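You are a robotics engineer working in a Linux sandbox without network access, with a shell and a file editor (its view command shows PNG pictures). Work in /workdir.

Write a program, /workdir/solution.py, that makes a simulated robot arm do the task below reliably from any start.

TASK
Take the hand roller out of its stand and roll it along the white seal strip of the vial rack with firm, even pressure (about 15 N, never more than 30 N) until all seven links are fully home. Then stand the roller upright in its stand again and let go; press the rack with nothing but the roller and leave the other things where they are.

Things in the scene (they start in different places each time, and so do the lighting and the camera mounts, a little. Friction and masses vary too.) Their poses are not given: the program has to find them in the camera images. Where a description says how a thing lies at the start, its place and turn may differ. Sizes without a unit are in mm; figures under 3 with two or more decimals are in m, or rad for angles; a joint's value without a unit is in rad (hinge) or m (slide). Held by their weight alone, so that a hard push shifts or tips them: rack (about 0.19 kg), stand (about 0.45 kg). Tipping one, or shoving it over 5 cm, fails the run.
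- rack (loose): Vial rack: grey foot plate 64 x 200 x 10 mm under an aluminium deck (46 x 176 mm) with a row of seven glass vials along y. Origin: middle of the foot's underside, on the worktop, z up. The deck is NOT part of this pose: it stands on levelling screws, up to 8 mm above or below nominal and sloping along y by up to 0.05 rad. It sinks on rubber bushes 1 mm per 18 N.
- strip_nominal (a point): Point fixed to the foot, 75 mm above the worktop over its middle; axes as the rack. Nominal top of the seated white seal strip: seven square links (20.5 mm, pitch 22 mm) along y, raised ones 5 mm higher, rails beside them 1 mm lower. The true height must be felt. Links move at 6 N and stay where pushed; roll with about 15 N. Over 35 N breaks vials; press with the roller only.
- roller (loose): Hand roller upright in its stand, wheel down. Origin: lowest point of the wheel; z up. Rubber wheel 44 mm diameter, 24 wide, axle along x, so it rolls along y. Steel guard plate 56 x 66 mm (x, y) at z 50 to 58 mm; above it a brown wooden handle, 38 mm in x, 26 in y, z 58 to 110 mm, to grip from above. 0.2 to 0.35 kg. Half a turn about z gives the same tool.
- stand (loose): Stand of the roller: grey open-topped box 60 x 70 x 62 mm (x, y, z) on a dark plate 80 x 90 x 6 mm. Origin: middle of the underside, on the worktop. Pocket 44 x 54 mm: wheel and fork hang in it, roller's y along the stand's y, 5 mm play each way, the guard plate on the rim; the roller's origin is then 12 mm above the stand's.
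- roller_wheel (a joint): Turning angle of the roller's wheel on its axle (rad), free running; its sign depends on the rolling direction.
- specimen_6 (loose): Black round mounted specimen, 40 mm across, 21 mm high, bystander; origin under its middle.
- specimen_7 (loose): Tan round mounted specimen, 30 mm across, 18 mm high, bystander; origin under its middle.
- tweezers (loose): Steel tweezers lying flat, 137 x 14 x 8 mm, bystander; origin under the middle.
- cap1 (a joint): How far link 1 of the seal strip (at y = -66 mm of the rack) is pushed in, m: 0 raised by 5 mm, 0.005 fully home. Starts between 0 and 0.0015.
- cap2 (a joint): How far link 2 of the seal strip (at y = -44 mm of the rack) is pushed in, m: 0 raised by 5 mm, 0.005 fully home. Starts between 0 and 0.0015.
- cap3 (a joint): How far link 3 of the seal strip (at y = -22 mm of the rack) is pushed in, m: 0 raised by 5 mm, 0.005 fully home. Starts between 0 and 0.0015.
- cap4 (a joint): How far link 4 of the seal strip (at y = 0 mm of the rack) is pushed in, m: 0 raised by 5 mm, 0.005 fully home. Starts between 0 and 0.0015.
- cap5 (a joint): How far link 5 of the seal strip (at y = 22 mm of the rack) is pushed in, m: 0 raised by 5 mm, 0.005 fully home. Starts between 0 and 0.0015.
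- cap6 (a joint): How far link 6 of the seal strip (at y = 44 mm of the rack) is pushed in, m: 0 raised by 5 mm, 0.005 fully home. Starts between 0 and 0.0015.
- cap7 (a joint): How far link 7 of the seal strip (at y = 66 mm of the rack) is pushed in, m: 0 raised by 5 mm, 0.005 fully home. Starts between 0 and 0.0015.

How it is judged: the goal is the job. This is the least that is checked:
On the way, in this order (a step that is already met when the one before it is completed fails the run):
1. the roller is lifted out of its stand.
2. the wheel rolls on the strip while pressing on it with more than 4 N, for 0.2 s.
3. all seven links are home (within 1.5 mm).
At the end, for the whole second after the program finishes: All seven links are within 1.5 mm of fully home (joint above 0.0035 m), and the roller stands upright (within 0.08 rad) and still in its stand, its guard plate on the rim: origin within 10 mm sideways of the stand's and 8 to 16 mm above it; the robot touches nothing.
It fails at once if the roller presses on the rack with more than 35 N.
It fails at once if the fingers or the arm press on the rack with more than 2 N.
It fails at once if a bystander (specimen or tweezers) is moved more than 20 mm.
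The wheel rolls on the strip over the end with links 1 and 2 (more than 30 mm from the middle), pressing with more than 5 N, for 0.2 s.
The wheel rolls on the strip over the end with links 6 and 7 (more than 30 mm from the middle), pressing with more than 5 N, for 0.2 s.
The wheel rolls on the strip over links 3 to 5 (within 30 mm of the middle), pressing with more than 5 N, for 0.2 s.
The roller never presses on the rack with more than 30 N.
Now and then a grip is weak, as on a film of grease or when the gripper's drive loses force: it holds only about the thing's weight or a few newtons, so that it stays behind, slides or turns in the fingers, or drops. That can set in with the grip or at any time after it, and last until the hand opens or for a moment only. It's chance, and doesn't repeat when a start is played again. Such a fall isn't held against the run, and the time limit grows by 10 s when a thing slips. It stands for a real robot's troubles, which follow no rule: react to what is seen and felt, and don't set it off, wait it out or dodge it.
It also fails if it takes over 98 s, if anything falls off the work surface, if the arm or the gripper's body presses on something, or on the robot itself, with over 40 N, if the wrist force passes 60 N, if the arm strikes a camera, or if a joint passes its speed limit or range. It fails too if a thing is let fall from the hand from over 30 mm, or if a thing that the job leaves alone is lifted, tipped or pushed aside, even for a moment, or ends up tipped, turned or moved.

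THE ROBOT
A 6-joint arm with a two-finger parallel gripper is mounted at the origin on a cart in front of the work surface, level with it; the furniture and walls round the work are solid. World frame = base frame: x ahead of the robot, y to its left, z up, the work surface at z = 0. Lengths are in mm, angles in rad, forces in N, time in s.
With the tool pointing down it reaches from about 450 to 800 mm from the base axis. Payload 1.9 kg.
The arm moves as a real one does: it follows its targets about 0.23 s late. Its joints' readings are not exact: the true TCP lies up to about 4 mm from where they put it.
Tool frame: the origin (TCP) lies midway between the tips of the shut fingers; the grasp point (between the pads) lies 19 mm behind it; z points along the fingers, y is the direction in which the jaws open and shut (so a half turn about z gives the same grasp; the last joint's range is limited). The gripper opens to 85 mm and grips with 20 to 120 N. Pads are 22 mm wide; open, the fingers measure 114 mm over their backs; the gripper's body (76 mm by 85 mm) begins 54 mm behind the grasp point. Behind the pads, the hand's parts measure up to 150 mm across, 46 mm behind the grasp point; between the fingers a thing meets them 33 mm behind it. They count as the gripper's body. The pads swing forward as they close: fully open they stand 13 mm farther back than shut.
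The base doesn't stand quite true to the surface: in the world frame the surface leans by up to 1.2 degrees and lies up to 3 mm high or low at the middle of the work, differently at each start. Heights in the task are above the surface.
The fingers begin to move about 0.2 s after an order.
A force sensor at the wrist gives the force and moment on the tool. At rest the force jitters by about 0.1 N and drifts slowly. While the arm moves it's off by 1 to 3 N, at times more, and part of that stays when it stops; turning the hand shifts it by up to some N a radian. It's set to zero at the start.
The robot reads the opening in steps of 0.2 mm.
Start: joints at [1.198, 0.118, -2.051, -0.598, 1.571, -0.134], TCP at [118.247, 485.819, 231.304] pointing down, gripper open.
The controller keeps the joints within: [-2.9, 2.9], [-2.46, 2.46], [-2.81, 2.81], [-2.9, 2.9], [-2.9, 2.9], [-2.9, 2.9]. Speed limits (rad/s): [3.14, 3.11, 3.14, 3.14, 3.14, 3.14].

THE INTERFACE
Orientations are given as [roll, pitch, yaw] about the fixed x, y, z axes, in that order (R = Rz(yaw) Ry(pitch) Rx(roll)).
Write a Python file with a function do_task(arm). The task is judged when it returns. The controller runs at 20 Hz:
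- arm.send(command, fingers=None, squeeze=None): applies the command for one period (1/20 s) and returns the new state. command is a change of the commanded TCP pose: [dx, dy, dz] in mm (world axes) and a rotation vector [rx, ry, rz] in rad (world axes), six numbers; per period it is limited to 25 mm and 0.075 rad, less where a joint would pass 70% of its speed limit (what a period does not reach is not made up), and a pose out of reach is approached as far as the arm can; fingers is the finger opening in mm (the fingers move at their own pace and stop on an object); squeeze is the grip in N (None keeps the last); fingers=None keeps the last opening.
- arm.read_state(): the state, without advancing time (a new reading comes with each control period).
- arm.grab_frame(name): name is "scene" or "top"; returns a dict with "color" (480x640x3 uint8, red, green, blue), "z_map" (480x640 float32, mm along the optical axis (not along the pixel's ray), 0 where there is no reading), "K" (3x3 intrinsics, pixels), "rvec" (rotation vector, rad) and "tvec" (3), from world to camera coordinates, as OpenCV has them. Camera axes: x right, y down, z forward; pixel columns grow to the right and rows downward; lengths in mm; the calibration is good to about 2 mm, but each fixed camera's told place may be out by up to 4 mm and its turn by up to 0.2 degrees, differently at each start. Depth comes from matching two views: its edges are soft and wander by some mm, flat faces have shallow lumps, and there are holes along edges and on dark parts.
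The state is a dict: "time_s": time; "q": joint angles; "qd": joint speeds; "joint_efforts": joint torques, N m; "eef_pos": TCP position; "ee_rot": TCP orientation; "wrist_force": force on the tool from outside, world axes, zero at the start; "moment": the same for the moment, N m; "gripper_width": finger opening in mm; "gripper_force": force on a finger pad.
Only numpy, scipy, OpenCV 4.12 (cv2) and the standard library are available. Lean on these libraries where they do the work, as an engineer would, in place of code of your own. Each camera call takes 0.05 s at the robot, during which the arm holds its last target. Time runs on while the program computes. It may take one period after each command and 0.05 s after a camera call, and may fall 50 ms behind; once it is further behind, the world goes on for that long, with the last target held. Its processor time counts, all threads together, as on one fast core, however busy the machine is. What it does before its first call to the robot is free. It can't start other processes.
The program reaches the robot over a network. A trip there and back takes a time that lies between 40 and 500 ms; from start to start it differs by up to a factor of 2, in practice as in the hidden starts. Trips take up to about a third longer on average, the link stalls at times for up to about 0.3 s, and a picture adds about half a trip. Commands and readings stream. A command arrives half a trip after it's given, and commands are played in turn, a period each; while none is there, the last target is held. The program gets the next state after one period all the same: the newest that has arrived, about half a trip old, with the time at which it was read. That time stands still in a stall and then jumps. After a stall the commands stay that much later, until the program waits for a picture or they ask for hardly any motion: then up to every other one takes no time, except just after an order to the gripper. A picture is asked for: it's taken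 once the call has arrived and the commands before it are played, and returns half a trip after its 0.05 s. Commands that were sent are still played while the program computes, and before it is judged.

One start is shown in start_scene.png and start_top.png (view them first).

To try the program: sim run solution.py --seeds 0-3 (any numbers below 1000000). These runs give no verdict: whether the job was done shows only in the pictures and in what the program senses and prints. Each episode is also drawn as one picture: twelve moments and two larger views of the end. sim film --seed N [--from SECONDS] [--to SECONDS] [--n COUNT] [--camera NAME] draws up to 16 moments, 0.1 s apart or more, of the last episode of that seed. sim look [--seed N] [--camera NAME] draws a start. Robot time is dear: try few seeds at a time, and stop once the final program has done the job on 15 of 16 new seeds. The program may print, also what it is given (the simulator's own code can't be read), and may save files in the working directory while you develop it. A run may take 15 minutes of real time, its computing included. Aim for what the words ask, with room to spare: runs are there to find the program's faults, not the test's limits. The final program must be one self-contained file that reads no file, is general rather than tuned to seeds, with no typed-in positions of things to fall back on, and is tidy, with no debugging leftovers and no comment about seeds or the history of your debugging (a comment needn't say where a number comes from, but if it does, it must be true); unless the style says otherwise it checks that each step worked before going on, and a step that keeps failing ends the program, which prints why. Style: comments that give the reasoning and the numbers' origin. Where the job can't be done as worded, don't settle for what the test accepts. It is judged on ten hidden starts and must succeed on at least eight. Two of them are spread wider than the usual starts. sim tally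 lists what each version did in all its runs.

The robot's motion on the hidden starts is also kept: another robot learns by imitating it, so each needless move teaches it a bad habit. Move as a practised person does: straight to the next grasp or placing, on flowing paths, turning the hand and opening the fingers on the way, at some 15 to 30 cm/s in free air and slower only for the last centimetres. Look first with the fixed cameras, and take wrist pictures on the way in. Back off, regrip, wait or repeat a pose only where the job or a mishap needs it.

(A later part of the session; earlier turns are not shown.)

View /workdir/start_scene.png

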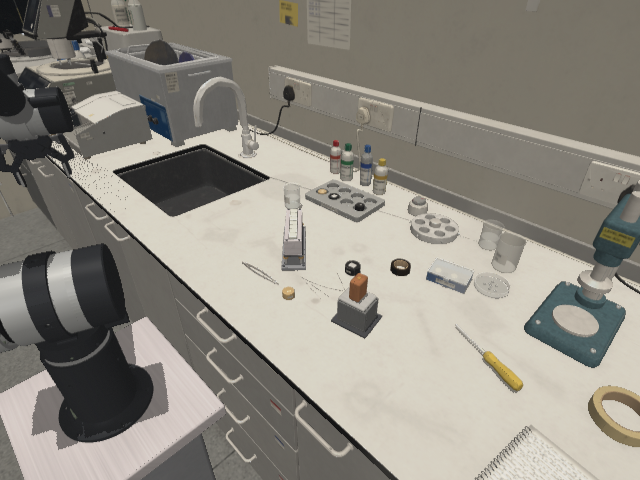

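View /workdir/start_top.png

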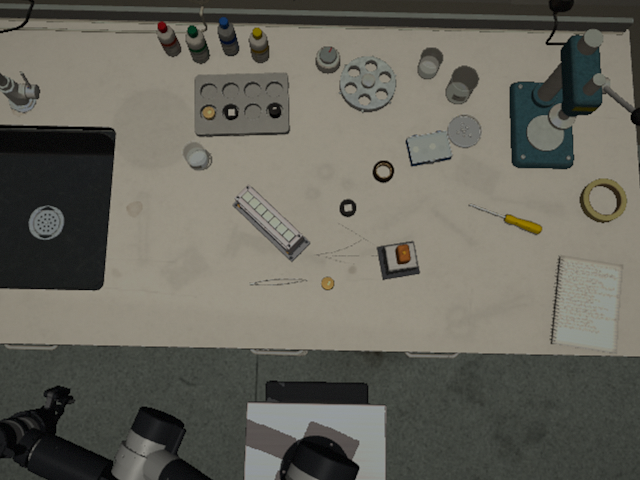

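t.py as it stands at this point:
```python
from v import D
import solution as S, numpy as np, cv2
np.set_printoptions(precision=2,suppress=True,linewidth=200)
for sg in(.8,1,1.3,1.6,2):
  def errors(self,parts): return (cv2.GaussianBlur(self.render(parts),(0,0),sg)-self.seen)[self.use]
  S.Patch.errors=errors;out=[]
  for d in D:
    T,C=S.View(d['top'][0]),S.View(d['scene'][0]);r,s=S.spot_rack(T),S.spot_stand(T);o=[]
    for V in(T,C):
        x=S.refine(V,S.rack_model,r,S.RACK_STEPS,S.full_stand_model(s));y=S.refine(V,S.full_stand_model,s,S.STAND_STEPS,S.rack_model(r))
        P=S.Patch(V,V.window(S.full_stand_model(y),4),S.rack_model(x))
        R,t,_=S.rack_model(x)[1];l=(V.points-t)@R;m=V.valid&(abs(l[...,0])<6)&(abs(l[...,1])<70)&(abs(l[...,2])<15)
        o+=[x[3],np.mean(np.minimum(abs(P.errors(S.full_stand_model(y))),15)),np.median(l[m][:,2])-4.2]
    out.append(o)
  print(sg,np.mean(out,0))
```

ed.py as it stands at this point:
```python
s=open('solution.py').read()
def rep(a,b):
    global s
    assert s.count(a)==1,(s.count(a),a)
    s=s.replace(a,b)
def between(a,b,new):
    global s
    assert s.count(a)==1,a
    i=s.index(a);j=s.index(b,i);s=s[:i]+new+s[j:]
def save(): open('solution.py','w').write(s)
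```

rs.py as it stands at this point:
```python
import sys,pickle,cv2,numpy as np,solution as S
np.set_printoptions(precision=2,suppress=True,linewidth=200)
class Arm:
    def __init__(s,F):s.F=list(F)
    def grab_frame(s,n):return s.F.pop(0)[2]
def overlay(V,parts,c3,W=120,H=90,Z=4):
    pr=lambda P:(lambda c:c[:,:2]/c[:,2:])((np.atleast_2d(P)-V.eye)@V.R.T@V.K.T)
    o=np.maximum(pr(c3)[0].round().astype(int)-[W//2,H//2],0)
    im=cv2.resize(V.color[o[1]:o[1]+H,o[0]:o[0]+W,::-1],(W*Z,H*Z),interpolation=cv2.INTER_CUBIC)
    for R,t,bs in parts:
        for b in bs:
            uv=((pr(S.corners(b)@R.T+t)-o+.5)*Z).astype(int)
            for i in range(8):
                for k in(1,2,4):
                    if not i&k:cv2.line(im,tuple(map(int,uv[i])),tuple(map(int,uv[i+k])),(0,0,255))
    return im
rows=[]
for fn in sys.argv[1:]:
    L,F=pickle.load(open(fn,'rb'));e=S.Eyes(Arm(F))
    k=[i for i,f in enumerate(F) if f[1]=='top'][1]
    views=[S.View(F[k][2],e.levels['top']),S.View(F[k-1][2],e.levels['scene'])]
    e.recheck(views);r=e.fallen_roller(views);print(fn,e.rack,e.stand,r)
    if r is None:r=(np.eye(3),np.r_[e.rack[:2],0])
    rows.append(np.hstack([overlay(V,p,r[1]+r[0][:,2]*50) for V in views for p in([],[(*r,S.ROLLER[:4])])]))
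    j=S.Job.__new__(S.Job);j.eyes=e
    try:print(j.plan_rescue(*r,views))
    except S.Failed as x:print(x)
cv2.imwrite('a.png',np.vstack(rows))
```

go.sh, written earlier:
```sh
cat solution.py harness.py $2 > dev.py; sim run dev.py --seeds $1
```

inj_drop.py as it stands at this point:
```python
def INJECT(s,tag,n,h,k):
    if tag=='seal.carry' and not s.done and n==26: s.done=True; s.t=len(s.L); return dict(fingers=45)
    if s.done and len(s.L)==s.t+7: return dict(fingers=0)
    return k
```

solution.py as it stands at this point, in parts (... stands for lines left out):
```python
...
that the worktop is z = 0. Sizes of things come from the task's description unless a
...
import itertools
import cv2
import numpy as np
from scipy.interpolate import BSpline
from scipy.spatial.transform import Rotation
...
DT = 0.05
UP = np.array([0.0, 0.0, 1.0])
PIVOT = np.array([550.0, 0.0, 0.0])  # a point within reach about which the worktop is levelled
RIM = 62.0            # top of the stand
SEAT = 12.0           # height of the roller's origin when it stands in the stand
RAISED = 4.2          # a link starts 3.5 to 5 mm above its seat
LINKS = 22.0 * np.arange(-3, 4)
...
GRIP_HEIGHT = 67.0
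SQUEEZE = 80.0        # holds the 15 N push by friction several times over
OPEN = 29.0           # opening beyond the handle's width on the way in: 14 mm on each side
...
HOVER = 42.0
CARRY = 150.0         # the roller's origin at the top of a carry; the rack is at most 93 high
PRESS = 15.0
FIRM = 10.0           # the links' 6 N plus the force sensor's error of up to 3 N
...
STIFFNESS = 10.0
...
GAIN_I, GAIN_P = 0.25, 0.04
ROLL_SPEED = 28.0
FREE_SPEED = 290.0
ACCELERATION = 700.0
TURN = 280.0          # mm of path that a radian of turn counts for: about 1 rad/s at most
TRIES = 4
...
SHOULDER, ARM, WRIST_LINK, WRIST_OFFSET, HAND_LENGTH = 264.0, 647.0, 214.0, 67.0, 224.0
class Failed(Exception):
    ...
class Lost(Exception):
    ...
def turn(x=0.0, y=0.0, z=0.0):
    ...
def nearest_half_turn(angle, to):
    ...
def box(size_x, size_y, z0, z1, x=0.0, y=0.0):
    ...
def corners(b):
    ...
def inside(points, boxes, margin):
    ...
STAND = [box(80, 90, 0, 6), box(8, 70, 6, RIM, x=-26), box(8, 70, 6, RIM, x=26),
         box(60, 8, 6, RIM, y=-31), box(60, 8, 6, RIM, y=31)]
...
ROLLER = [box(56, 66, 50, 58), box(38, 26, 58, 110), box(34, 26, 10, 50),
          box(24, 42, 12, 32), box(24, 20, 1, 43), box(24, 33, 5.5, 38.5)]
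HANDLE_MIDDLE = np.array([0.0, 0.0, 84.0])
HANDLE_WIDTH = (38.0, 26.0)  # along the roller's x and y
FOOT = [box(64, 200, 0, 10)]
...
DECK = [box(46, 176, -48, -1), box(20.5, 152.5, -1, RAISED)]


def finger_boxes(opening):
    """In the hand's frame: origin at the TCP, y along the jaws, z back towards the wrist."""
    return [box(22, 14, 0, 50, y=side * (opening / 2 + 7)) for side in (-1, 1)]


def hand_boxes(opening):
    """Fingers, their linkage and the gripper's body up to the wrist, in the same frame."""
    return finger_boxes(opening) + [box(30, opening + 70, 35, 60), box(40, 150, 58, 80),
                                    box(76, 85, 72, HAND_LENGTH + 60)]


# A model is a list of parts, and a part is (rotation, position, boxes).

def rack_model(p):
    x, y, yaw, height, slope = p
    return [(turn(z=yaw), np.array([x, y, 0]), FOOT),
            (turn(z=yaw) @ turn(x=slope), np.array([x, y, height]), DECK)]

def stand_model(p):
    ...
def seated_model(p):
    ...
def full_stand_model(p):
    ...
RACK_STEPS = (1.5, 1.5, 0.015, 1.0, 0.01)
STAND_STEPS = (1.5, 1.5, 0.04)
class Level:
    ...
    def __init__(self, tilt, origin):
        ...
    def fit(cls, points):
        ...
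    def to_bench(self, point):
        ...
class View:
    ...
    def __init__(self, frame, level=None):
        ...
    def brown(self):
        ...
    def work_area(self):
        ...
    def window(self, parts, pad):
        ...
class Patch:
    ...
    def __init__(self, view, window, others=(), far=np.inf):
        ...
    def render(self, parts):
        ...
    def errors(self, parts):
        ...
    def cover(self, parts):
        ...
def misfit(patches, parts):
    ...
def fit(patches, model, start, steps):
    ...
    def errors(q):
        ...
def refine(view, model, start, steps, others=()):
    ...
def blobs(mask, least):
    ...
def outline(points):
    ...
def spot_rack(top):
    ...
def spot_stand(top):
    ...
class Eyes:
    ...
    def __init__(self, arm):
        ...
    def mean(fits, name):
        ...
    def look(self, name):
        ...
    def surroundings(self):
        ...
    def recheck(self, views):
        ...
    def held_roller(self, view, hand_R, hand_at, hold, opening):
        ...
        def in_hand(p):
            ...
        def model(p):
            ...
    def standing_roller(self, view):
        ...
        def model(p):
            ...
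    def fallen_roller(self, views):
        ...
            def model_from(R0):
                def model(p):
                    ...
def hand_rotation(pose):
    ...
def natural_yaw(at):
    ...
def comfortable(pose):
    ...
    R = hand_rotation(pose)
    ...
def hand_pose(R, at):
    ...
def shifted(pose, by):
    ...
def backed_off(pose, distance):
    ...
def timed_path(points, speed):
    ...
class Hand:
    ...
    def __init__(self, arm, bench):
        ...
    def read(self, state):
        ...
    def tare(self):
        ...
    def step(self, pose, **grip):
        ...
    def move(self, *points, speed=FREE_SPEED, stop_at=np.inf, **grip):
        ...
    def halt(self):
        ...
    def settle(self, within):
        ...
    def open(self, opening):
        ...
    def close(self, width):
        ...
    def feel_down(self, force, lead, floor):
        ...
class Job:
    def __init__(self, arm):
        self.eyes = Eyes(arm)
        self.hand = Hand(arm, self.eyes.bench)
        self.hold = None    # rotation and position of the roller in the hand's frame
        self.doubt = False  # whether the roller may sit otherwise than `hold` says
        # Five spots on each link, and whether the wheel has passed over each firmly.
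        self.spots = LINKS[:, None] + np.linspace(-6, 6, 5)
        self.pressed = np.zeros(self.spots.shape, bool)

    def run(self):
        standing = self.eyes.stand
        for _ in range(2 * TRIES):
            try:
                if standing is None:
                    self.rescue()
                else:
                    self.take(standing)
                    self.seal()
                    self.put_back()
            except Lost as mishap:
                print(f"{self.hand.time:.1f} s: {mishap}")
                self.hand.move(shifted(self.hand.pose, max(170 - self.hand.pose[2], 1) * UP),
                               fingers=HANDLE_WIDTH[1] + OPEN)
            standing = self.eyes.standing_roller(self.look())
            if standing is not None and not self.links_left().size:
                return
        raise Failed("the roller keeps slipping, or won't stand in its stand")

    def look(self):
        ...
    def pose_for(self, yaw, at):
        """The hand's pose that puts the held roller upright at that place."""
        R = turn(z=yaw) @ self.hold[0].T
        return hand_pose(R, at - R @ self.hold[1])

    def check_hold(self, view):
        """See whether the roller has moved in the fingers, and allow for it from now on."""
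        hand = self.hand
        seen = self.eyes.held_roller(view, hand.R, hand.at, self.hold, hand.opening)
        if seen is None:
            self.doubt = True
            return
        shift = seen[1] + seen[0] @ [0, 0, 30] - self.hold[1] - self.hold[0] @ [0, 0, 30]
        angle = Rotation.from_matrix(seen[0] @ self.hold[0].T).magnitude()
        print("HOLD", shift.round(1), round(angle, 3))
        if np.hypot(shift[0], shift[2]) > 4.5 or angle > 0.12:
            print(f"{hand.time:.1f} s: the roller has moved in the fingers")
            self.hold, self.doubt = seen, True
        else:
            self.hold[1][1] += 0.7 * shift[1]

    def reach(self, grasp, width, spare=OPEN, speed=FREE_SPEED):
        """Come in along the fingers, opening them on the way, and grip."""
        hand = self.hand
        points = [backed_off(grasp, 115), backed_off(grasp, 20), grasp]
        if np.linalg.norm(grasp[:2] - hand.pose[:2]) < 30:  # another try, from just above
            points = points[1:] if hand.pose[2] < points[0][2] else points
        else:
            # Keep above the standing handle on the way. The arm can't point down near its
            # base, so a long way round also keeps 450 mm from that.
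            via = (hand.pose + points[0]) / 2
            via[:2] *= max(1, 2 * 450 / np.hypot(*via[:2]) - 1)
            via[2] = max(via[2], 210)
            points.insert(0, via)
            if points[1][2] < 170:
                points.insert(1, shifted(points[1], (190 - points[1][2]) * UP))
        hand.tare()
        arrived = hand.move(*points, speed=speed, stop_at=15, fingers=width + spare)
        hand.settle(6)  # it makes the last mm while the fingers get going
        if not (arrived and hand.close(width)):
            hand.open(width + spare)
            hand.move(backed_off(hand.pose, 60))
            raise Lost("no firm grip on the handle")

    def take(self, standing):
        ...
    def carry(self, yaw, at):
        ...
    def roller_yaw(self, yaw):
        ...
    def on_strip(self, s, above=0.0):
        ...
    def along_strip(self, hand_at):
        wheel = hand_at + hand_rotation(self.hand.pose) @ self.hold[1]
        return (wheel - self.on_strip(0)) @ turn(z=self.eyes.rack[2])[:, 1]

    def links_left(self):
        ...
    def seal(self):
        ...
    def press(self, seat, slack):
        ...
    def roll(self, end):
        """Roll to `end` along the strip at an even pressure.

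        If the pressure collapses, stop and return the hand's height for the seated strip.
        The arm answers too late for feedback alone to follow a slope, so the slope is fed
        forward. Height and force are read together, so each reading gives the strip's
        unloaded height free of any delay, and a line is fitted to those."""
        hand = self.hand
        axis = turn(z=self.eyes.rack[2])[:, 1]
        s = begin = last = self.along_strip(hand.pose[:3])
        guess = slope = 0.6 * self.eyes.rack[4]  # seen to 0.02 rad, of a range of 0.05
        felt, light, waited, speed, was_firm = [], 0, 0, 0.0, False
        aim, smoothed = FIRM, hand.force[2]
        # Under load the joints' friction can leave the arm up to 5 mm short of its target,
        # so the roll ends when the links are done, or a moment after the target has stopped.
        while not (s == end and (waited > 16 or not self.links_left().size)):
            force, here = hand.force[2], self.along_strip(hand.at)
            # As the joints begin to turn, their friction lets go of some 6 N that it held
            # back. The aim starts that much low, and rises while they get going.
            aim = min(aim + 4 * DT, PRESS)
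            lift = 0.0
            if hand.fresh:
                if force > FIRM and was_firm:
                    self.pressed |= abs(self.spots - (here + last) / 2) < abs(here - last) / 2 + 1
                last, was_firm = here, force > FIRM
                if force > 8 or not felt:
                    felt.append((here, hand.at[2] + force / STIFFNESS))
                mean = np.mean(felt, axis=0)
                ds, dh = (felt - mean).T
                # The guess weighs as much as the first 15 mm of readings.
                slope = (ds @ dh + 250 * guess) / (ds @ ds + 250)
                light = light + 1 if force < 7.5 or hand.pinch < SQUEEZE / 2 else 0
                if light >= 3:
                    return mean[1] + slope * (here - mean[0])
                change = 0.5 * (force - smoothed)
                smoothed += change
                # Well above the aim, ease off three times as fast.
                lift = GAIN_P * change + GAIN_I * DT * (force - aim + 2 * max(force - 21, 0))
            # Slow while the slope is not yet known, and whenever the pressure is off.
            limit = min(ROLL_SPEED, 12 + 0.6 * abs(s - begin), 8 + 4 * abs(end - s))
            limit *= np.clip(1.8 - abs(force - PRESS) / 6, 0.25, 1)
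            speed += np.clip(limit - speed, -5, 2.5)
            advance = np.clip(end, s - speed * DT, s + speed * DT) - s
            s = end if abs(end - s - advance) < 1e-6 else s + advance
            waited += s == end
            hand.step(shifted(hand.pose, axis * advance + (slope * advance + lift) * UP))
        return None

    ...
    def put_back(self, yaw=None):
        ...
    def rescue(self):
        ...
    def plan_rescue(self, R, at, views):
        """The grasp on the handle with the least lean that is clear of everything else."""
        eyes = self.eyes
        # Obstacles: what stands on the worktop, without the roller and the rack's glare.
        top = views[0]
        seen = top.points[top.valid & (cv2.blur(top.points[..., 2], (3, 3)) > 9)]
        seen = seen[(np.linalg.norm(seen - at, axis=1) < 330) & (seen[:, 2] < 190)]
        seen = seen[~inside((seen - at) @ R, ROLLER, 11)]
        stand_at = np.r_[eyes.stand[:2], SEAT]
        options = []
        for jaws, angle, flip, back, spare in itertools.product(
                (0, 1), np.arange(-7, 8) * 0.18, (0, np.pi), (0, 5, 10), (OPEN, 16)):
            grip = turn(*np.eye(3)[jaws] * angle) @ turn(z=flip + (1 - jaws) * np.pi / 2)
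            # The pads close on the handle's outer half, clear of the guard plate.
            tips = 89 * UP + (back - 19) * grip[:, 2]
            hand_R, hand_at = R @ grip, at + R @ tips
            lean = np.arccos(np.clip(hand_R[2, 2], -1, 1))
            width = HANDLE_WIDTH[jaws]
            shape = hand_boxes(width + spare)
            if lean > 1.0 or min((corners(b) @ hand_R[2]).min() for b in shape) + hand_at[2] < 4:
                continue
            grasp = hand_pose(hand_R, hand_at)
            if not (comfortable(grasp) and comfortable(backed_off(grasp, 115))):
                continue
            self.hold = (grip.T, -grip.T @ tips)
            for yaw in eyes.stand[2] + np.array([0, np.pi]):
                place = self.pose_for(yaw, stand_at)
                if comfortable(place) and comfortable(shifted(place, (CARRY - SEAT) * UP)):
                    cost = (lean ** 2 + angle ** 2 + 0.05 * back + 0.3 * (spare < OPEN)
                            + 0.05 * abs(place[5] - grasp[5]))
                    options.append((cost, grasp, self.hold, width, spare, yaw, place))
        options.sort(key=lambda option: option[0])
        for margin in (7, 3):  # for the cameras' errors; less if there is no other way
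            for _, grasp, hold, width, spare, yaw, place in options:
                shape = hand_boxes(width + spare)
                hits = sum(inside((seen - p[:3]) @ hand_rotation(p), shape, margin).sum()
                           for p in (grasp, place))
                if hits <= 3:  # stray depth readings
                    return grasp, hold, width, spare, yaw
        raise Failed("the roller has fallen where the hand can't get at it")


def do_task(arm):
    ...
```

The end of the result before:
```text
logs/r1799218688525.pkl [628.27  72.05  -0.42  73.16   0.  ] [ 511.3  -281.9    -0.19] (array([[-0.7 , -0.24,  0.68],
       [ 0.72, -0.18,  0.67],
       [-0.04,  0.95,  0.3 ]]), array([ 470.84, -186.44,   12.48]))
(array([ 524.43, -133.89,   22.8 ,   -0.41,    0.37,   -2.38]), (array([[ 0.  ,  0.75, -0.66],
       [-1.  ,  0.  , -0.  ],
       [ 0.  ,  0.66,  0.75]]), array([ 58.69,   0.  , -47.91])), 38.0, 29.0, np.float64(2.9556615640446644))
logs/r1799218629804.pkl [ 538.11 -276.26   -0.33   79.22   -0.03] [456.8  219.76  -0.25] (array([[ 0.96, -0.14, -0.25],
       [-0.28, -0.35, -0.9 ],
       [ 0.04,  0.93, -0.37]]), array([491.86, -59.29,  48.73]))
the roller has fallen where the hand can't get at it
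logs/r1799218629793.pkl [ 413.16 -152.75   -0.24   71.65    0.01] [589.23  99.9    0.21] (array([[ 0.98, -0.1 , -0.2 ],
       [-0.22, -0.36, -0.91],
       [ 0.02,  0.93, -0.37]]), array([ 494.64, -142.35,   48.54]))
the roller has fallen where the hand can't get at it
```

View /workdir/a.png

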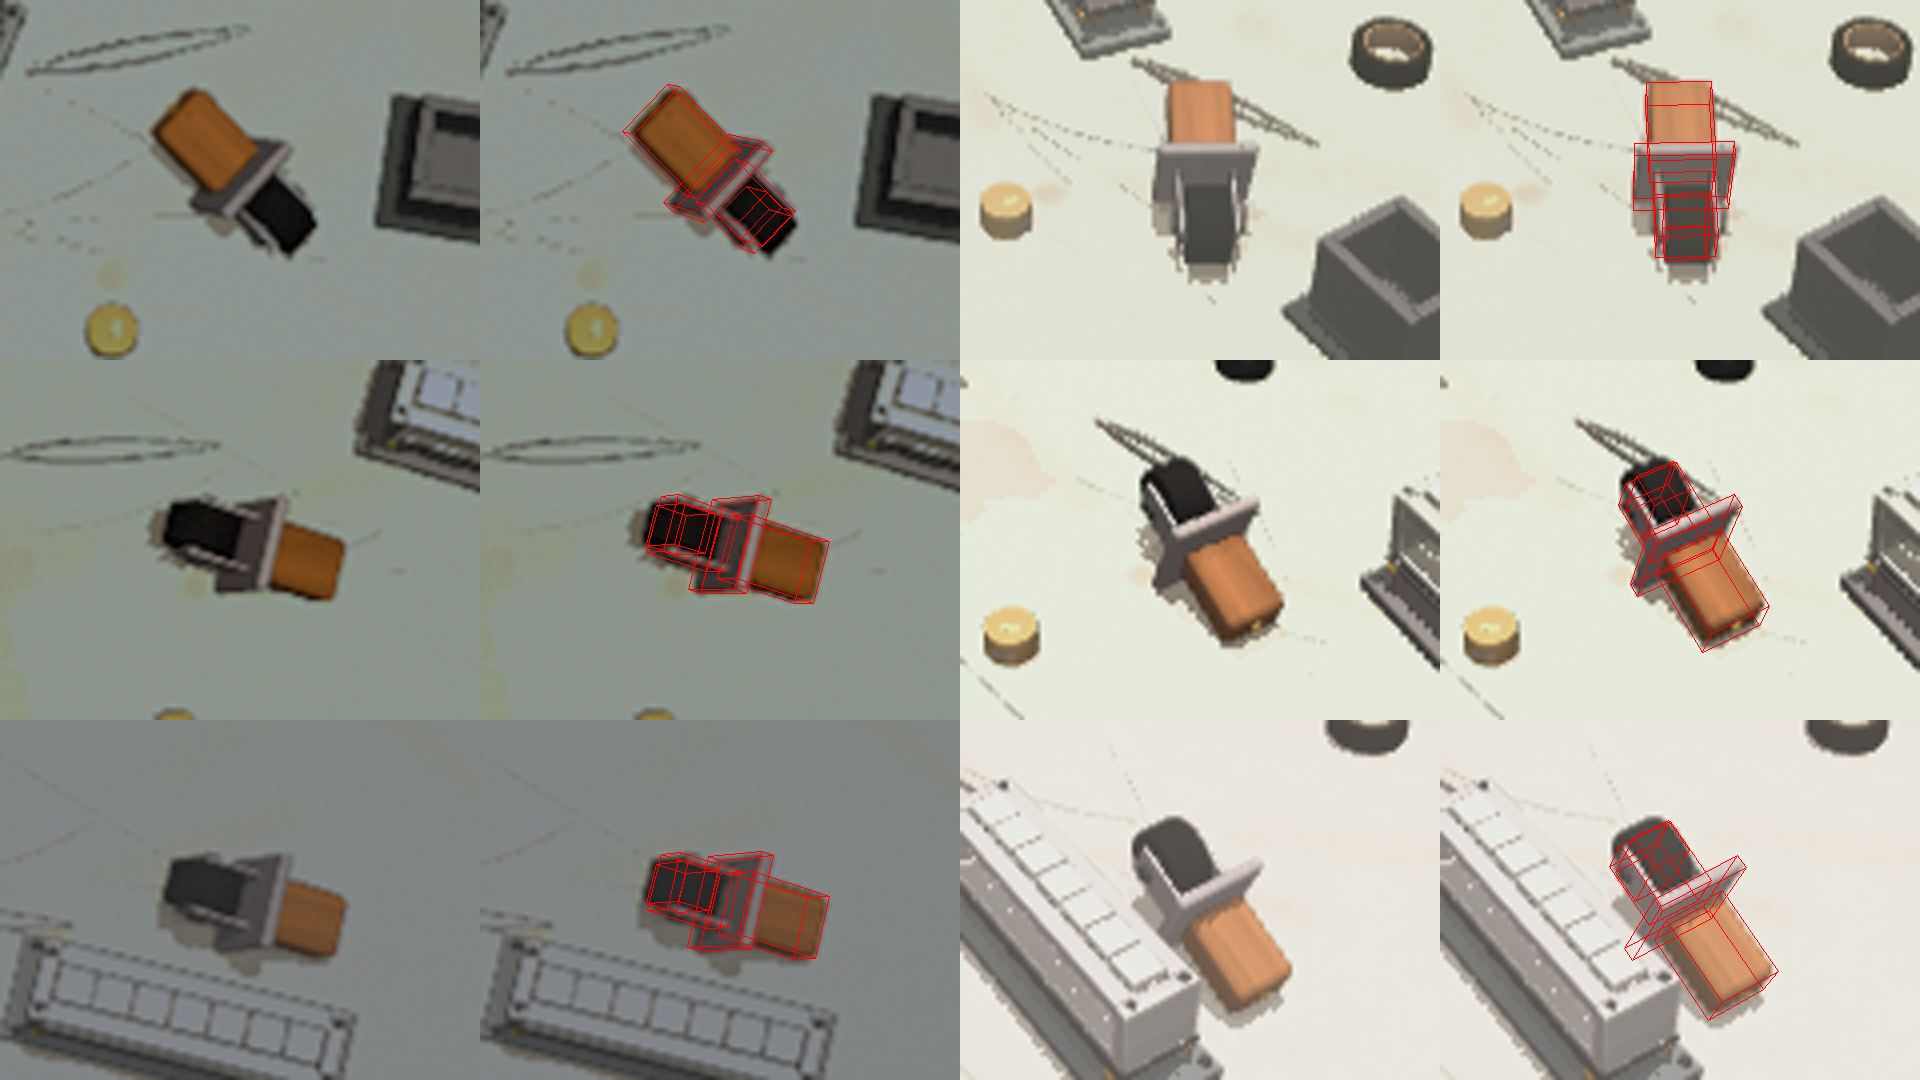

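```bash
cd /workdir; cat >> rs.py <<'E'
E
cat > t.py <<'E'
import sys;sys.argv=['','logs/r1799218629804.pkl']
exec(open('rs.py').read())
from solution import *
R,at=r
def why(pose):
    R = hand_rotation(pose)
    wrist = pose[:3] + HAND_LENGTH * R[:, 2]
    link = np.cross(turn(z=natural_yaw(wrist))[:, 1], R[:, 2]);n=np.linalg.norm(link);link/=n
    fourth = wrist - WRIST_LINK * link
    return np.array([n,np.arccos(link @ R[:, 0]),fourth[2],np.hypot(*fourth[:2]),np.linalg.norm(fourth - SHOULDER * UP)])
for angle in (-1.44,-1.26,-1.08,-.9):
  for flip in(0,np.pi):
    grip = turn(x=angle) @ turn(z=flip + np.pi / 2);tips = 89 * UP + (5 - 19) * grip[:, 2]
    hR,ha=R@grip,at+R@tips;g=hand_pose(hR,ha)
    print(angle,flip,g,min((corners(b) @ hR[2]).min() for b in hand_boxes(67)) + ha[2],why(g))
    j.hold=(grip.T,-grip.T@tips)
    for y in(0,np.pi):print('     ',why(j.pose_for(e.stand[2]+y,np.r_[e.stand[:2],12])))
E
python3 t.py
```

```bash
cd /workdir; sh go.sh 10-15
```

```text
logs/r1799218629804.pkl [ 538.11 -276.26   -0.33   79.22   -0.03] [456.8  219.76  -0.25] (array([[ 0.96, -0.14, -0.25],
       [-0.28, -0.35, -0.9 ],
       [ 0.04,  0.93, -0.37]]), array([491.86, -59.29,  48.73]))
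the roller has fallen where the hand can't get at it
-1.44 0 [ 472.18 -132.54    3.58    0.48   -0.18    1.3 ] -3.528992918695378 [  0.88   1.97 232.02 286.28 288.06]
      [  0.75   0.12 339.14 623.62 628.13]
      [  0.18   2.36 -22.22 256.58 384.39]
-1.44 3.141592653589793 [ 472.18 -132.54    3.58    0.48   -0.18   -1.85] -3.528992918695378 [  0.88   1.17 232.02 286.28 288.06]
      [  0.75   3.03 339.14 623.62 628.13]
      [  0.18   0.78 -22.22 256.58 384.39]
-1.26 0 [ 472.71 -130.53    5.      0.65   -0.22    1.3 ] -3.7391711705834467 [  0.8    2.08 237.74 300.26 301.41]
      [  0.77   0.27 361.55 569.25 577.55]
      [  0.34   2.03  74.41 218.96 289.64]
-1.26 3.141592653589793 [ 472.71 -130.53    5.      0.65   -0.22   -1.84] -3.7391711705834467 [  0.8    1.06 237.74 300.26 301.41]
      [  0.77   2.87 361.55 569.25 577.55]
      [  0.34   1.11  74.41 218.96 289.64]
-1.08 0 [ 473.15 -128.8     6.77    0.83   -0.27    1.3 ] -3.374596075480632 [  0.72   2.23 244.84 321.63 322.2 ]
      [  0.8    0.42 372.65 516.54 527.84]
      [  0.5    1.95 129.67 215.67 254.08]
-1.08 3.141592653589793 [ 473.15 -128.8     6.77    0.83   -0.27   -1.84] -3.374596075480632 [  0.72   0.91 244.84 321.63 322.2 ]
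      [  0.8    2.73 372.65 516.54 527.84]
      [  0.5    1.19 129.67 215.67 254.08]
-0.9 0 [ 473.48 -127.39    8.83    1.     -0.32    1.31] -2.447048007863504 [  0.63   2.41 252.84 353.83 354.01]
      [  0.84   0.55 374.7  467.87 480.79]
      [  0.65   1.94 170.99 219.97 238.82]
-0.9 3.141592653589793 [ 473.48 -127.39    8.83    1.     -0.32   -1.83] -2.447048007863504 [  0.63   0.73 252.84 353.83 354.01]
      [  0.84   2.59 374.7  467.87 480.79]
      [  0.65   1.2  170.99 219.97 238.82]
```

```text
seed 10: ran (33.17 s, 0.07 s of it while the program computed)
  peaks (forces smoothed over 0.04 s; joint_speed as a share of its limit): {'wrist_N': 14.45, 'joint_speed': 0.22}
  printed:
    HOLD [-4.2  3.8 -2.9] 0.043
    8.1 s: the roller has moved in the fingers
    SEAT 147.32525642784543
    FELT 1.0648026507138297
    HOLD [ 4.4 -0.7  1.6] 0.026
    21.8 s: the roller has moved in the fingers
    STAND [-0.06  0.31 -0.03]
    DOWN -0.945386560269668
    Done: all seven links were rolled firmly, and the roller is back in its stand.
    roll N min/mean/max 9.3 14.5 17.2 sd 1.5 minpinch 78 logs/r1799218783497.pkl
seed 11: ran (34.72 s, 0.06 s of it while the program computed)
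  peaks (forces smoothed over 0.04 s; joint_speed as a share of its limit): {'wrist_N': 14.67, 'joint_speed': 0.21}
  printed:
    HOLD [ 4.4 -1.9 -1.8] 0.019
    8.5 s: the roller has moved in the fingers
    SEAT 146.39231148851616
    FELT 0.0058852160925368935
    HOLD [-0.4  1.4  2.2] 0.006
    STAND [ 1.05 -0.11  0.01]
    DOWN -1.4090159035911682
    Done: all seven links were rolled firmly, and the roller is back in its stand.
    roll N min/mean/max 9.8 13.6 17.6 sd 1.4 minpinch 78 logs/r1799218778835.pkl
seed 12: ran (25.96 s, 0.12 s of it while the program computed)
  peaks (forces smoothed over 0.04 s; joint_speed as a share of its limit): {'wrist_N': 15.69, 'joint_speed': 0.29}
  printed:
    HOLD [-2.3  1.9 -0.2] 0.044
    SEAT 147.29073233214706
    FELT 2.01162455125791
    HOLD [ 0.2  1.5 -0. ] 0.023
    STAND [-0.86  0.91  0.03]
    DOWN -0.00841012267191843
    Done: all seven links were rolled firmly, and the roller is back in its stand.
    roll N min/mean/max 9.1 15.2 18.2 sd 1.7 minpinch 78 logs/r1799218770353.pkl
seed 13: ran (25.67 s, 0.07 s of it while the program computed)
  peaks (forces smoothed over 0.04 s; joint_speed as a share of its limit): {'wrist_N': 15.14, 'joint_speed': 0.17}
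  printed:
    HOLD [-0.1  0.8 -2.6] 0.028
    SEAT 151.74440749425486
    FELT 2.9227526049673713
    HOLD [ 2.2 -3.1 -1. ] 0.017
    STAND [-0.17 -0.32  0.01]
    DOWN -0.02319790776205366
    Done: all seven links were rolled firmly, and the roller is back in its stand.
    roll N min/mean/max 9.7 13.6 17.6 sd 1.8 minpinch 79 logs/r1799218767531.pkl
seed 14: ran (26.08 s, 0.17 s of it while the program computed)
  peaks (forces smoothed over 0.04 s; joint_speed as a share of its limit): {'wrist_N': 15.29, 'joint_speed': 0.21}
  printed:
    HOLD [ 0.2  5.2 -1.9] 0.021
    SEAT 136.34014286716967
    FELT 1.5531378008943193
    HOLD [ 1.2  0.7 -0.2] 0.005
    STAND [-1.72  0.46 -0.05]
    DOWN -0.004317357357891183
    Done: all seven links were rolled firmly, and the roller is back in its stand.
    roll N min/mean/max 9.4 14.9 19.0 sd 1.6 minpinch 79 logs/r1799218800499.pkl
seed 15: ran (34.26 s, 0.17 s of it while the program computed)
  peaks (forces smoothed over 0.04 s; joint_speed as a share of its limit): {'wrist_N': 14.1, 'joint_speed': 0.24}
  printed:
    HOLD [ 5.   0.8 -0.4] 0.001
    8.2 s: the roller has moved in the fingers
    SEAT 146.7323437572212
    FELT 1.0761768739405682
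    HOLD [-1.1  0.9 -0.7] 0.029
    STAND [-1.12 -0.49 -0.06]
    DOWN -0.4215088751364675
    Done: all seven links were rolled firmly, and the roller is back in its stand.
    roll N min/mean/max 9.7 13.7 16.2 sd 1.2 minpinch 78 logs/r1799218818145.pkl
seed 10 drawn, picture: /workdir/pics/film_22_10.png
seed 11 drawn, picture: /workdir/pics/film_22_11.png
seed 12 drawn, picture: /workdir/pics/film_22_12.png
seed 13 drawn, picture: /workdir/pics/film_22_13.png
seed 14 drawn, picture: /workdir/pics/film_22_14.png
seed 15 drawn, picture: /workdir/pics/film_22_15.png
6 run
```

```bash
cd /workdir; cat > hv.py <<'E'
import sys
fs=sys.argv[1:];sys.argv=['']
exec(open('rs.py').read().split('rows=[]')[0])
rows=[]
for fn in fs:
    L,F=pickle.load(open(fn,'rb'));e=S.Eyes(Arm(F));row=[]
    g=[l for l in L if 'close' in l['tag']][-1];hold=(np.eye(3),np.array([0,0,12-g['pos'][2]]))
    print(fn,'stand',e.stand,'grasp err',g['pos'][:2]-e.stand[:2],'rackyaw',round(e.rack[2],2))
    for i,n,f,st in F[2:4]:
        V=S.View(f,e.levels['scene']);at=e.bench.to_bench(st['eef_pos']);R=e.bench.tilt.T@S.Rotation.from_euler('xyz',st['ee_rot']).as_matrix()@np.diag([1,-1,-1])
        h=e.held_roller(V,R,at,hold,25.);print('    ',h[1]+h[0]@[0,0,30]-hold[1]-[0,0,30],S.Rotation.from_matrix(h[0]).as_rotvec()[1].round(2),at-L[i-1]['cmd'][:3])
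        row+=[overlay(V,p,at-[0,0,25],60,66,6) for p in([],[(R@h[0],at+R@h[1],S.ROLLER[:4])])]
    rows.append(np.hstack(row))
cv2.imwrite('a.png',np.vstack(rows[:4]))
E
python3 hv.py logs/r1799218783497.pkl logs/r1799218778835.pkl logs/r1799218818145.pkl logs/r1799218800499.pkl logs/r1799218770353.pkl logs/r1799218767531.pkl logs/r1799218412847.pkl logs/r1799218385104.pkl logs/r1799218387120.pkl
```

View /workdir/a.png

```text
logs/r1799218783497.pkl stand [494.42 213.61  -0.2 ] grasp err [ 0.69 -0.09] rackyaw -0.36
     [-4.17  3.8  -2.94] 0.04 [0.48 1.16 0.94]
     [ 0.01  1.65 -0.35] 0.02 [-0.22 -0.79  1.08]
logs/r1799218778835.pkl stand [ 566.45 -234.7    -0.2 ] grasp err [ 0.35 -0.24] rackyaw -0.39
     [ 4.4  -1.93 -1.82] -0.02 [ 0.26 -0.71  1.12]
     [ 4.17  0.32 -0.42] -0.02 [0.27 1.06 1.13]
logs/r1799218818145.pkl stand [ 479.56 -243.19   -0.07] grasp err [ 0.14 -0.43] rackyaw -0.37
     [ 5.03  0.84 -0.38] -0.0 [-0.36 -0.5   0.94]
     [ 3.56  1.38 -0.76] 0.03 [0.62 0.97 1.27]
logs/r1799218800499.pkl stand [619.35 193.61   0.14] grasp err [ 0.66 -0.25] rackyaw 0.29
     [ 0.16  5.23 -1.88] 0.02 [0.28 1.03 0.97]
     [2.26 3.82 0.01] -0.02 [-0.12 -0.3   0.93]
logs/r1799218770353.pkl stand [398.98 208.92  -0.29] grasp err [0.59 0.31] rackyaw -0.13
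     [-2.39  1.77  0.05] 0.04 [-0.1   1.26  0.84]
     [ 0.2   2.86 -0.04] 0.02 [ 0.32 -0.29  1.27]
logs/r1799218767531.pkl stand [656.82 213.49  -0.29] grasp err [ 0.66 -0.37] rackyaw -0.42
     [-0.08  0.77 -2.36] 0.03 [0.47 1.06 0.96]
     [ 2.15 -2.84 -0.82] -0.02 [-0.01 -0.74  1.14]
logs/r1799218412847.pkl stand [500.7   84.71  -0.13] grasp err [ 0.46 -0.25] rackyaw 0.16
     [ 0.92  3.26 -1.84] -0.0 [-0.04  1.21  1.02]
     [0.85 2.07 0.29] 0.01 [ 0.42 -0.61  1.55]
logs/r1799218385104.pkl stand [ 548.95 -102.7    -0.26] grasp err [ 0.3  -0.51] rackyaw -0.32
     [1.1  2.6  1.86] 0.02 [ 0.32 -0.39  1.17]
     [ 1.97  3.17 -0.06] -0.02 [0.24 1.02 1.46]
logs/r1799218387120.pkl stand [522.88  52.32  -0.23] grasp err [ 0.62 -0.31] rackyaw 0.41
     [-1.63 -0.73  0.17] 0.02 [0.   0.82 0.73]
     [ 0.08 -0.08 -0.24] 0.0 [ 0.03 -0.09  1.55]
```

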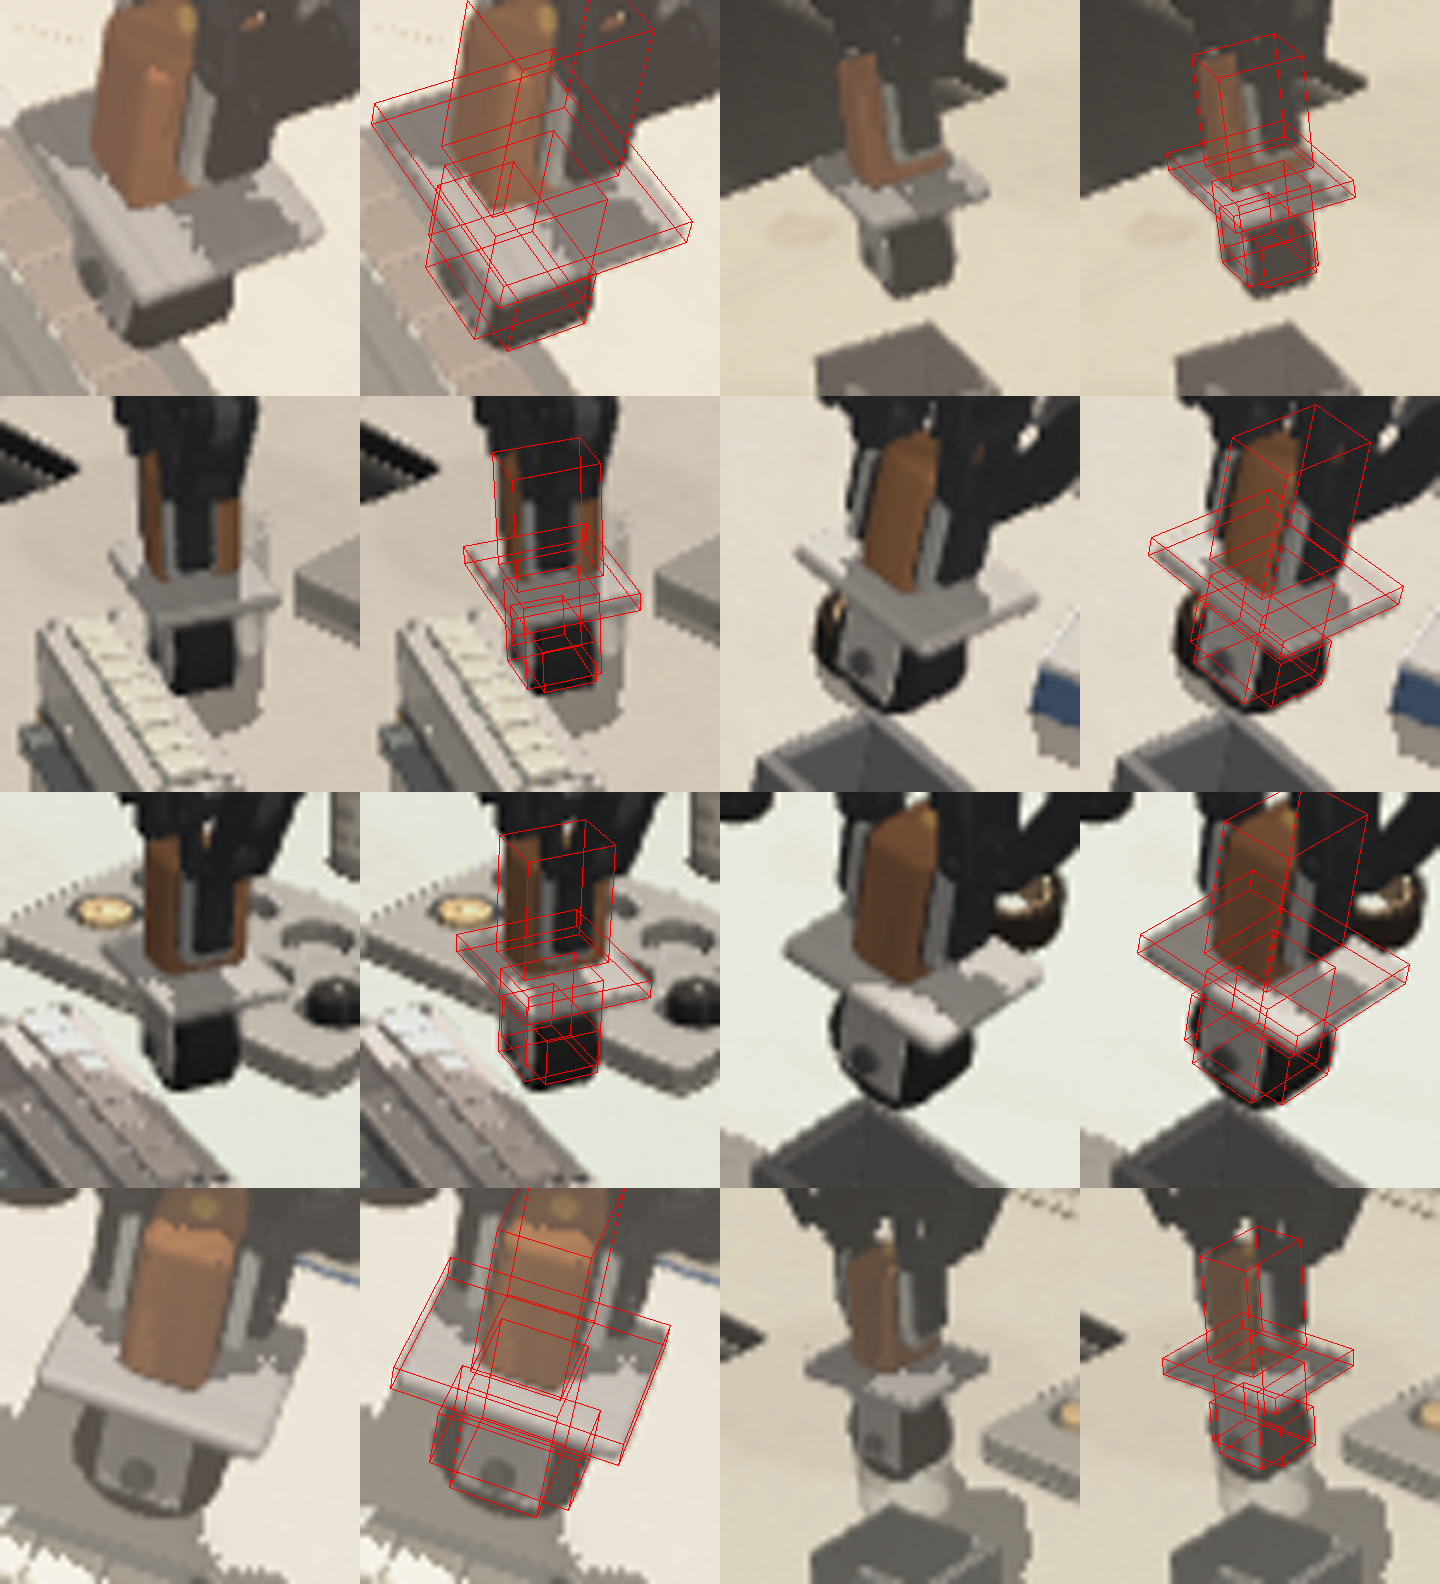

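```bash
cd /workdir; cat > e2.py <<'E'
from ed import *
between('''        if np.hypot(shift[0], shift[2]) > 4.5''','''    def reach(''','''        # With a firm grip, the errors of camera and arm were seen to reach 5 mm sideways,
        # 3 mm in height and 0.05 rad. Offsets of that size only correct the aim at this place:
        # sideways in part, as the fit is noisy too, and in height only to the safe side.
        if abs(shift[0]) > 8 or abs(shift[2]) > 5.5 or angle > 0.13:
            print(f"{hand.time:.1f} s: the roller has moved in the fingers")
            self.hold, self.doubt = seen, True
        else:
            x, y, z = hand.R @ shift
            trust = 1.0 if self.doubt else 0.6
            self.aim = -np.array([trust * x, trust * y, min(z, 0)])

''')
rep('''        hand = self.hand
        seen = self.eyes.held''','''        hand = self.hand
        self.aim = np.zeros(3)
        seen = self.eyes.held''')
rep("return hand_pose(R, at - R @ self.hold[1])","return hand_pose(R, at + self.aim - R @ self.hold[1])")
rep("wheel = hand_at + hand_rot","wheel = hand_at - self.aim + hand_rot")
rep('''        # Five spots''','''        self.aim = np.zeros(3)  # what the last picture says to add to the roller's targets
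        # Five spots''')
rep('''            try:
                if standing''','''            self.aim = np.zeros(3)
            try:
                if standing''')
rep("        aim, smoothed = FIRM","        wanted, smoothed = FIRM")
rep("aim = min(aim + 4 * DT, PRESS)","wanted = min(wanted + 4 * DT, PRESS)")
rep("(force - aim + 2","(force - wanted + 2")
rep("back. The aim starts that much low","back. So the force asked for starts low")
rep("Well above the aim, ease","Above 21 N, ease")
rep('''for jaws, angle, flip, back, spare in itertools.product(
                (0, 1), np.arange(-7, 8) * 0.18, (0, np.pi), (0, 5, 10), (OPEN, 16)):''','''for jaws, angle, flip, higher, spare in itertools.product(
                (0, 1), np.arange(-8, 9) * 0.18, (0, np.pi), (0, 4, 8, 12), (OPEN, 16)):''')
rep('''            # The pads close on the handle's outer half, clear of the guard plate.
            tips = 89 * UP + (back - 19) * grip[:, 2]''','''            # The pads close on the handle's outer half, clear of the guard plate, and
            # higher up on it where the fingertips would otherwise touch the worktop.
            tips = 87 * UP + higher * R[2] - 19 * grip[:, 2]''')
rep("0.05 * back","0.03 * higher")
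between("def hand_boxes","# A model is",'''def hand_boxes(opening):
    """Fingers, their linkage and the gripper's body up to the wrist, in the same frame."""
    return finger_boxes(opening) + [box(30, opening + 60, 38, 58), box(40, 150, 58, 80),
                                    box(76, 85, 72, HAND_LENGTH + 60)]


''')
rep(" without the roller and the rack's glare."," other than the roller.")
save()
E
python3 e2.py; sed -i 's/j.eyes=e$/j.eyes=e;j.aim=np.zeros(3)/' rs.py; python3 rs.py logs/r1799218688525.pkl logs/r1799218629804.pkl logs/r1799218629793.pkl
cat > inj_roll.py <<'E'
def INJECT(s,tag,n,h,k):
    if tag=='seal.roll' and not s.done and n==50: s.done=True; return dict(fingers=27)
    return k
E
cat > inj_stay.py <<'E'
def INJECT(s,tag,n,h,k):
    if tag=='seal.carry' and n==1 and not s.done: s.done=True; return dict(fingers=28)
    if tag=='seal.carry' and n==9: return dict(fingers=0)
    return k
E
cat > inj_part.py <<'E'
def INJECT(s,tag,n,h,k):
    if tag=='seal.carry' and n==1 and not s.done: s.done=True; return dict(fingers=28)
    if tag=='seal.carry' and n==6: return dict(fingers=0)
    return k
E
sh go.sh 16 inj_roll.py; sh go.sh 17 inj_stay.py; sh go.sh 18 inj_part.py; sh go.sh 5 inj_drop.py
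```

```text
logs/r1799218688525.pkl [628.27  72.05  -0.42  73.16   0.  ] [ 511.3  -281.9    -0.19] (array([[-0.7 , -0.24,  0.68],
       [ 0.72, -0.18,  0.67],
       [-0.04,  0.95,  0.3 ]]), array([ 470.84, -186.44,   12.48]))
(array([ 523.08, -135.24,   22.2 ,   -0.41,    0.37,   -2.38]), (array([[ 0.  ,  0.75, -0.66],
       [-1.  ,  0.  , -0.  ],
       [ 0.  ,  0.66,  0.75]]), array([ 57.37,   0.  , -46.41])), 38.0, 29.0, np.float64(2.9556615640446644))
logs/r1799218629804.pkl [ 538.11 -276.26   -0.33   79.22   -0.03] [456.8  219.76  -0.25] (array([[ 0.96, -0.14, -0.25],
       [-0.28, -0.35, -0.9 ],
       [ 0.04,  0.93, -0.37]]), array([491.86, -59.29,  48.73]))
the roller has fallen where the hand can't get at it
logs/r1799218629793.pkl [ 413.16 -152.75   -0.24   71.65    0.01] [589.23  99.9    0.21] (array([[ 0.98, -0.1 , -0.2 ],
       [-0.22, -0.36, -0.91],
       [ 0.02,  0.93, -0.37]]), array([ 494.64, -142.35,   48.54]))
the roller has fallen where the hand can't get at it
seed 16: ran (35.45 s, 0.07 s of it while the program computed)
  peaks (forces smoothed over 0.04 s; joint_speed as a share of its limit): {'wrist_N': 19.29, 'joint_speed': 0.21}
  printed:
    HOLD [0.3 0.2 0. ] 0.0
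    SEAT 138.33570634485966
    FELT 0.7420784054531282
    15.3 s: the pressure has gone
    15.3 s: the handle has slid 1 mm; taking a new grip
    HOLD [ 2.  -2.6 -0.5] 0.019
    STAND [ 0.43  0.64 -0.05]
    DOWN 0.47277673708678947
    Done: all seven links were rolled firmly, and the roller is back in its stand.
    roll N min/mean/max 2.8 15.2 20.9 sd 2.4 minpinch 1 logs/r1799218960214.pkl
seed 16 drawn, picture: /workdir/pics/film_23_16.png
1 run
seed 17: ran (29.89 s, 0.07 s of it while the program computed)
  peaks (forces smoothed over 0.04 s; joint_speed as a share of its limit): {'wrist_N': 16.06, 'joint_speed': 0.21}
  printed:
    5.2 s: the roller slipped out of the fingers
    HOLD [ 1.   2.4 -1.1] 0.003
    SEAT 143.65466661324336
    FELT 0.4880405118590545
    HOLD [1.1 1.8 0.5] 0.049
    STAND [-0.12  1.32  0.02]
    DOWN 0.03510068949321976
    Done: all seven links were rolled firmly, and the roller is back in its stand.
    roll N min/mean/max 9.7 15.2 19.4 sd 1.6 minpinch 0 logs/r1799219001370.pkl
seed 17 drawn, picture: /workdir/pics/film_24_17.png
1 run
seed 18: ran (33.11 s, 0.07 s of it while the program computed)
  peaks (forces smoothed over 0.04 s; joint_speed as a share of its limit): {'wrist_N': 18.8, 'joint_speed': 0.27}
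  printed:
    HOLD [ -1.2   3.  -25.1] 0.005
    7.5 s: the roller has moved in the fingers
    SEAT 161.69121819981603
    FELT -0.8020467462925467
    HOLD [ 5.4 -0.2  3.7] 0.022
    STAND [-0.67  0.21  0.  ]
    DOWN -3.2663167380603397
    Done: all seven links were rolled firmly, and the roller is back in its stand.
    roll N min/mean/max 9.8 14.7 21.2 sd 2.5 minpinch 0 logs/r1799219042087.pkl
seed 18 drawn, picture: /workdir/pics/film_25_18.png
1 run
seed 5: ran (12.05 s, 0.61 s of it while the program computed)
  peaks (forces smoothed over 0.04 s; joint_speed as a share of its limit): {'wrist_N': 5.5, 'joint_speed': 0.24}
  printed:
    6.7 s: the roller slipped out of the fingers
    Stopped: the roller has fallen where the hand can't get at it.
    roll N min/mean/max 0.0 0.0 0.0 sd 0.0 minpinch 0 logs/r1799219062360.pkl
seed 5 drawn, picture: /workdir/pics/film_26_5.png
1 run
```

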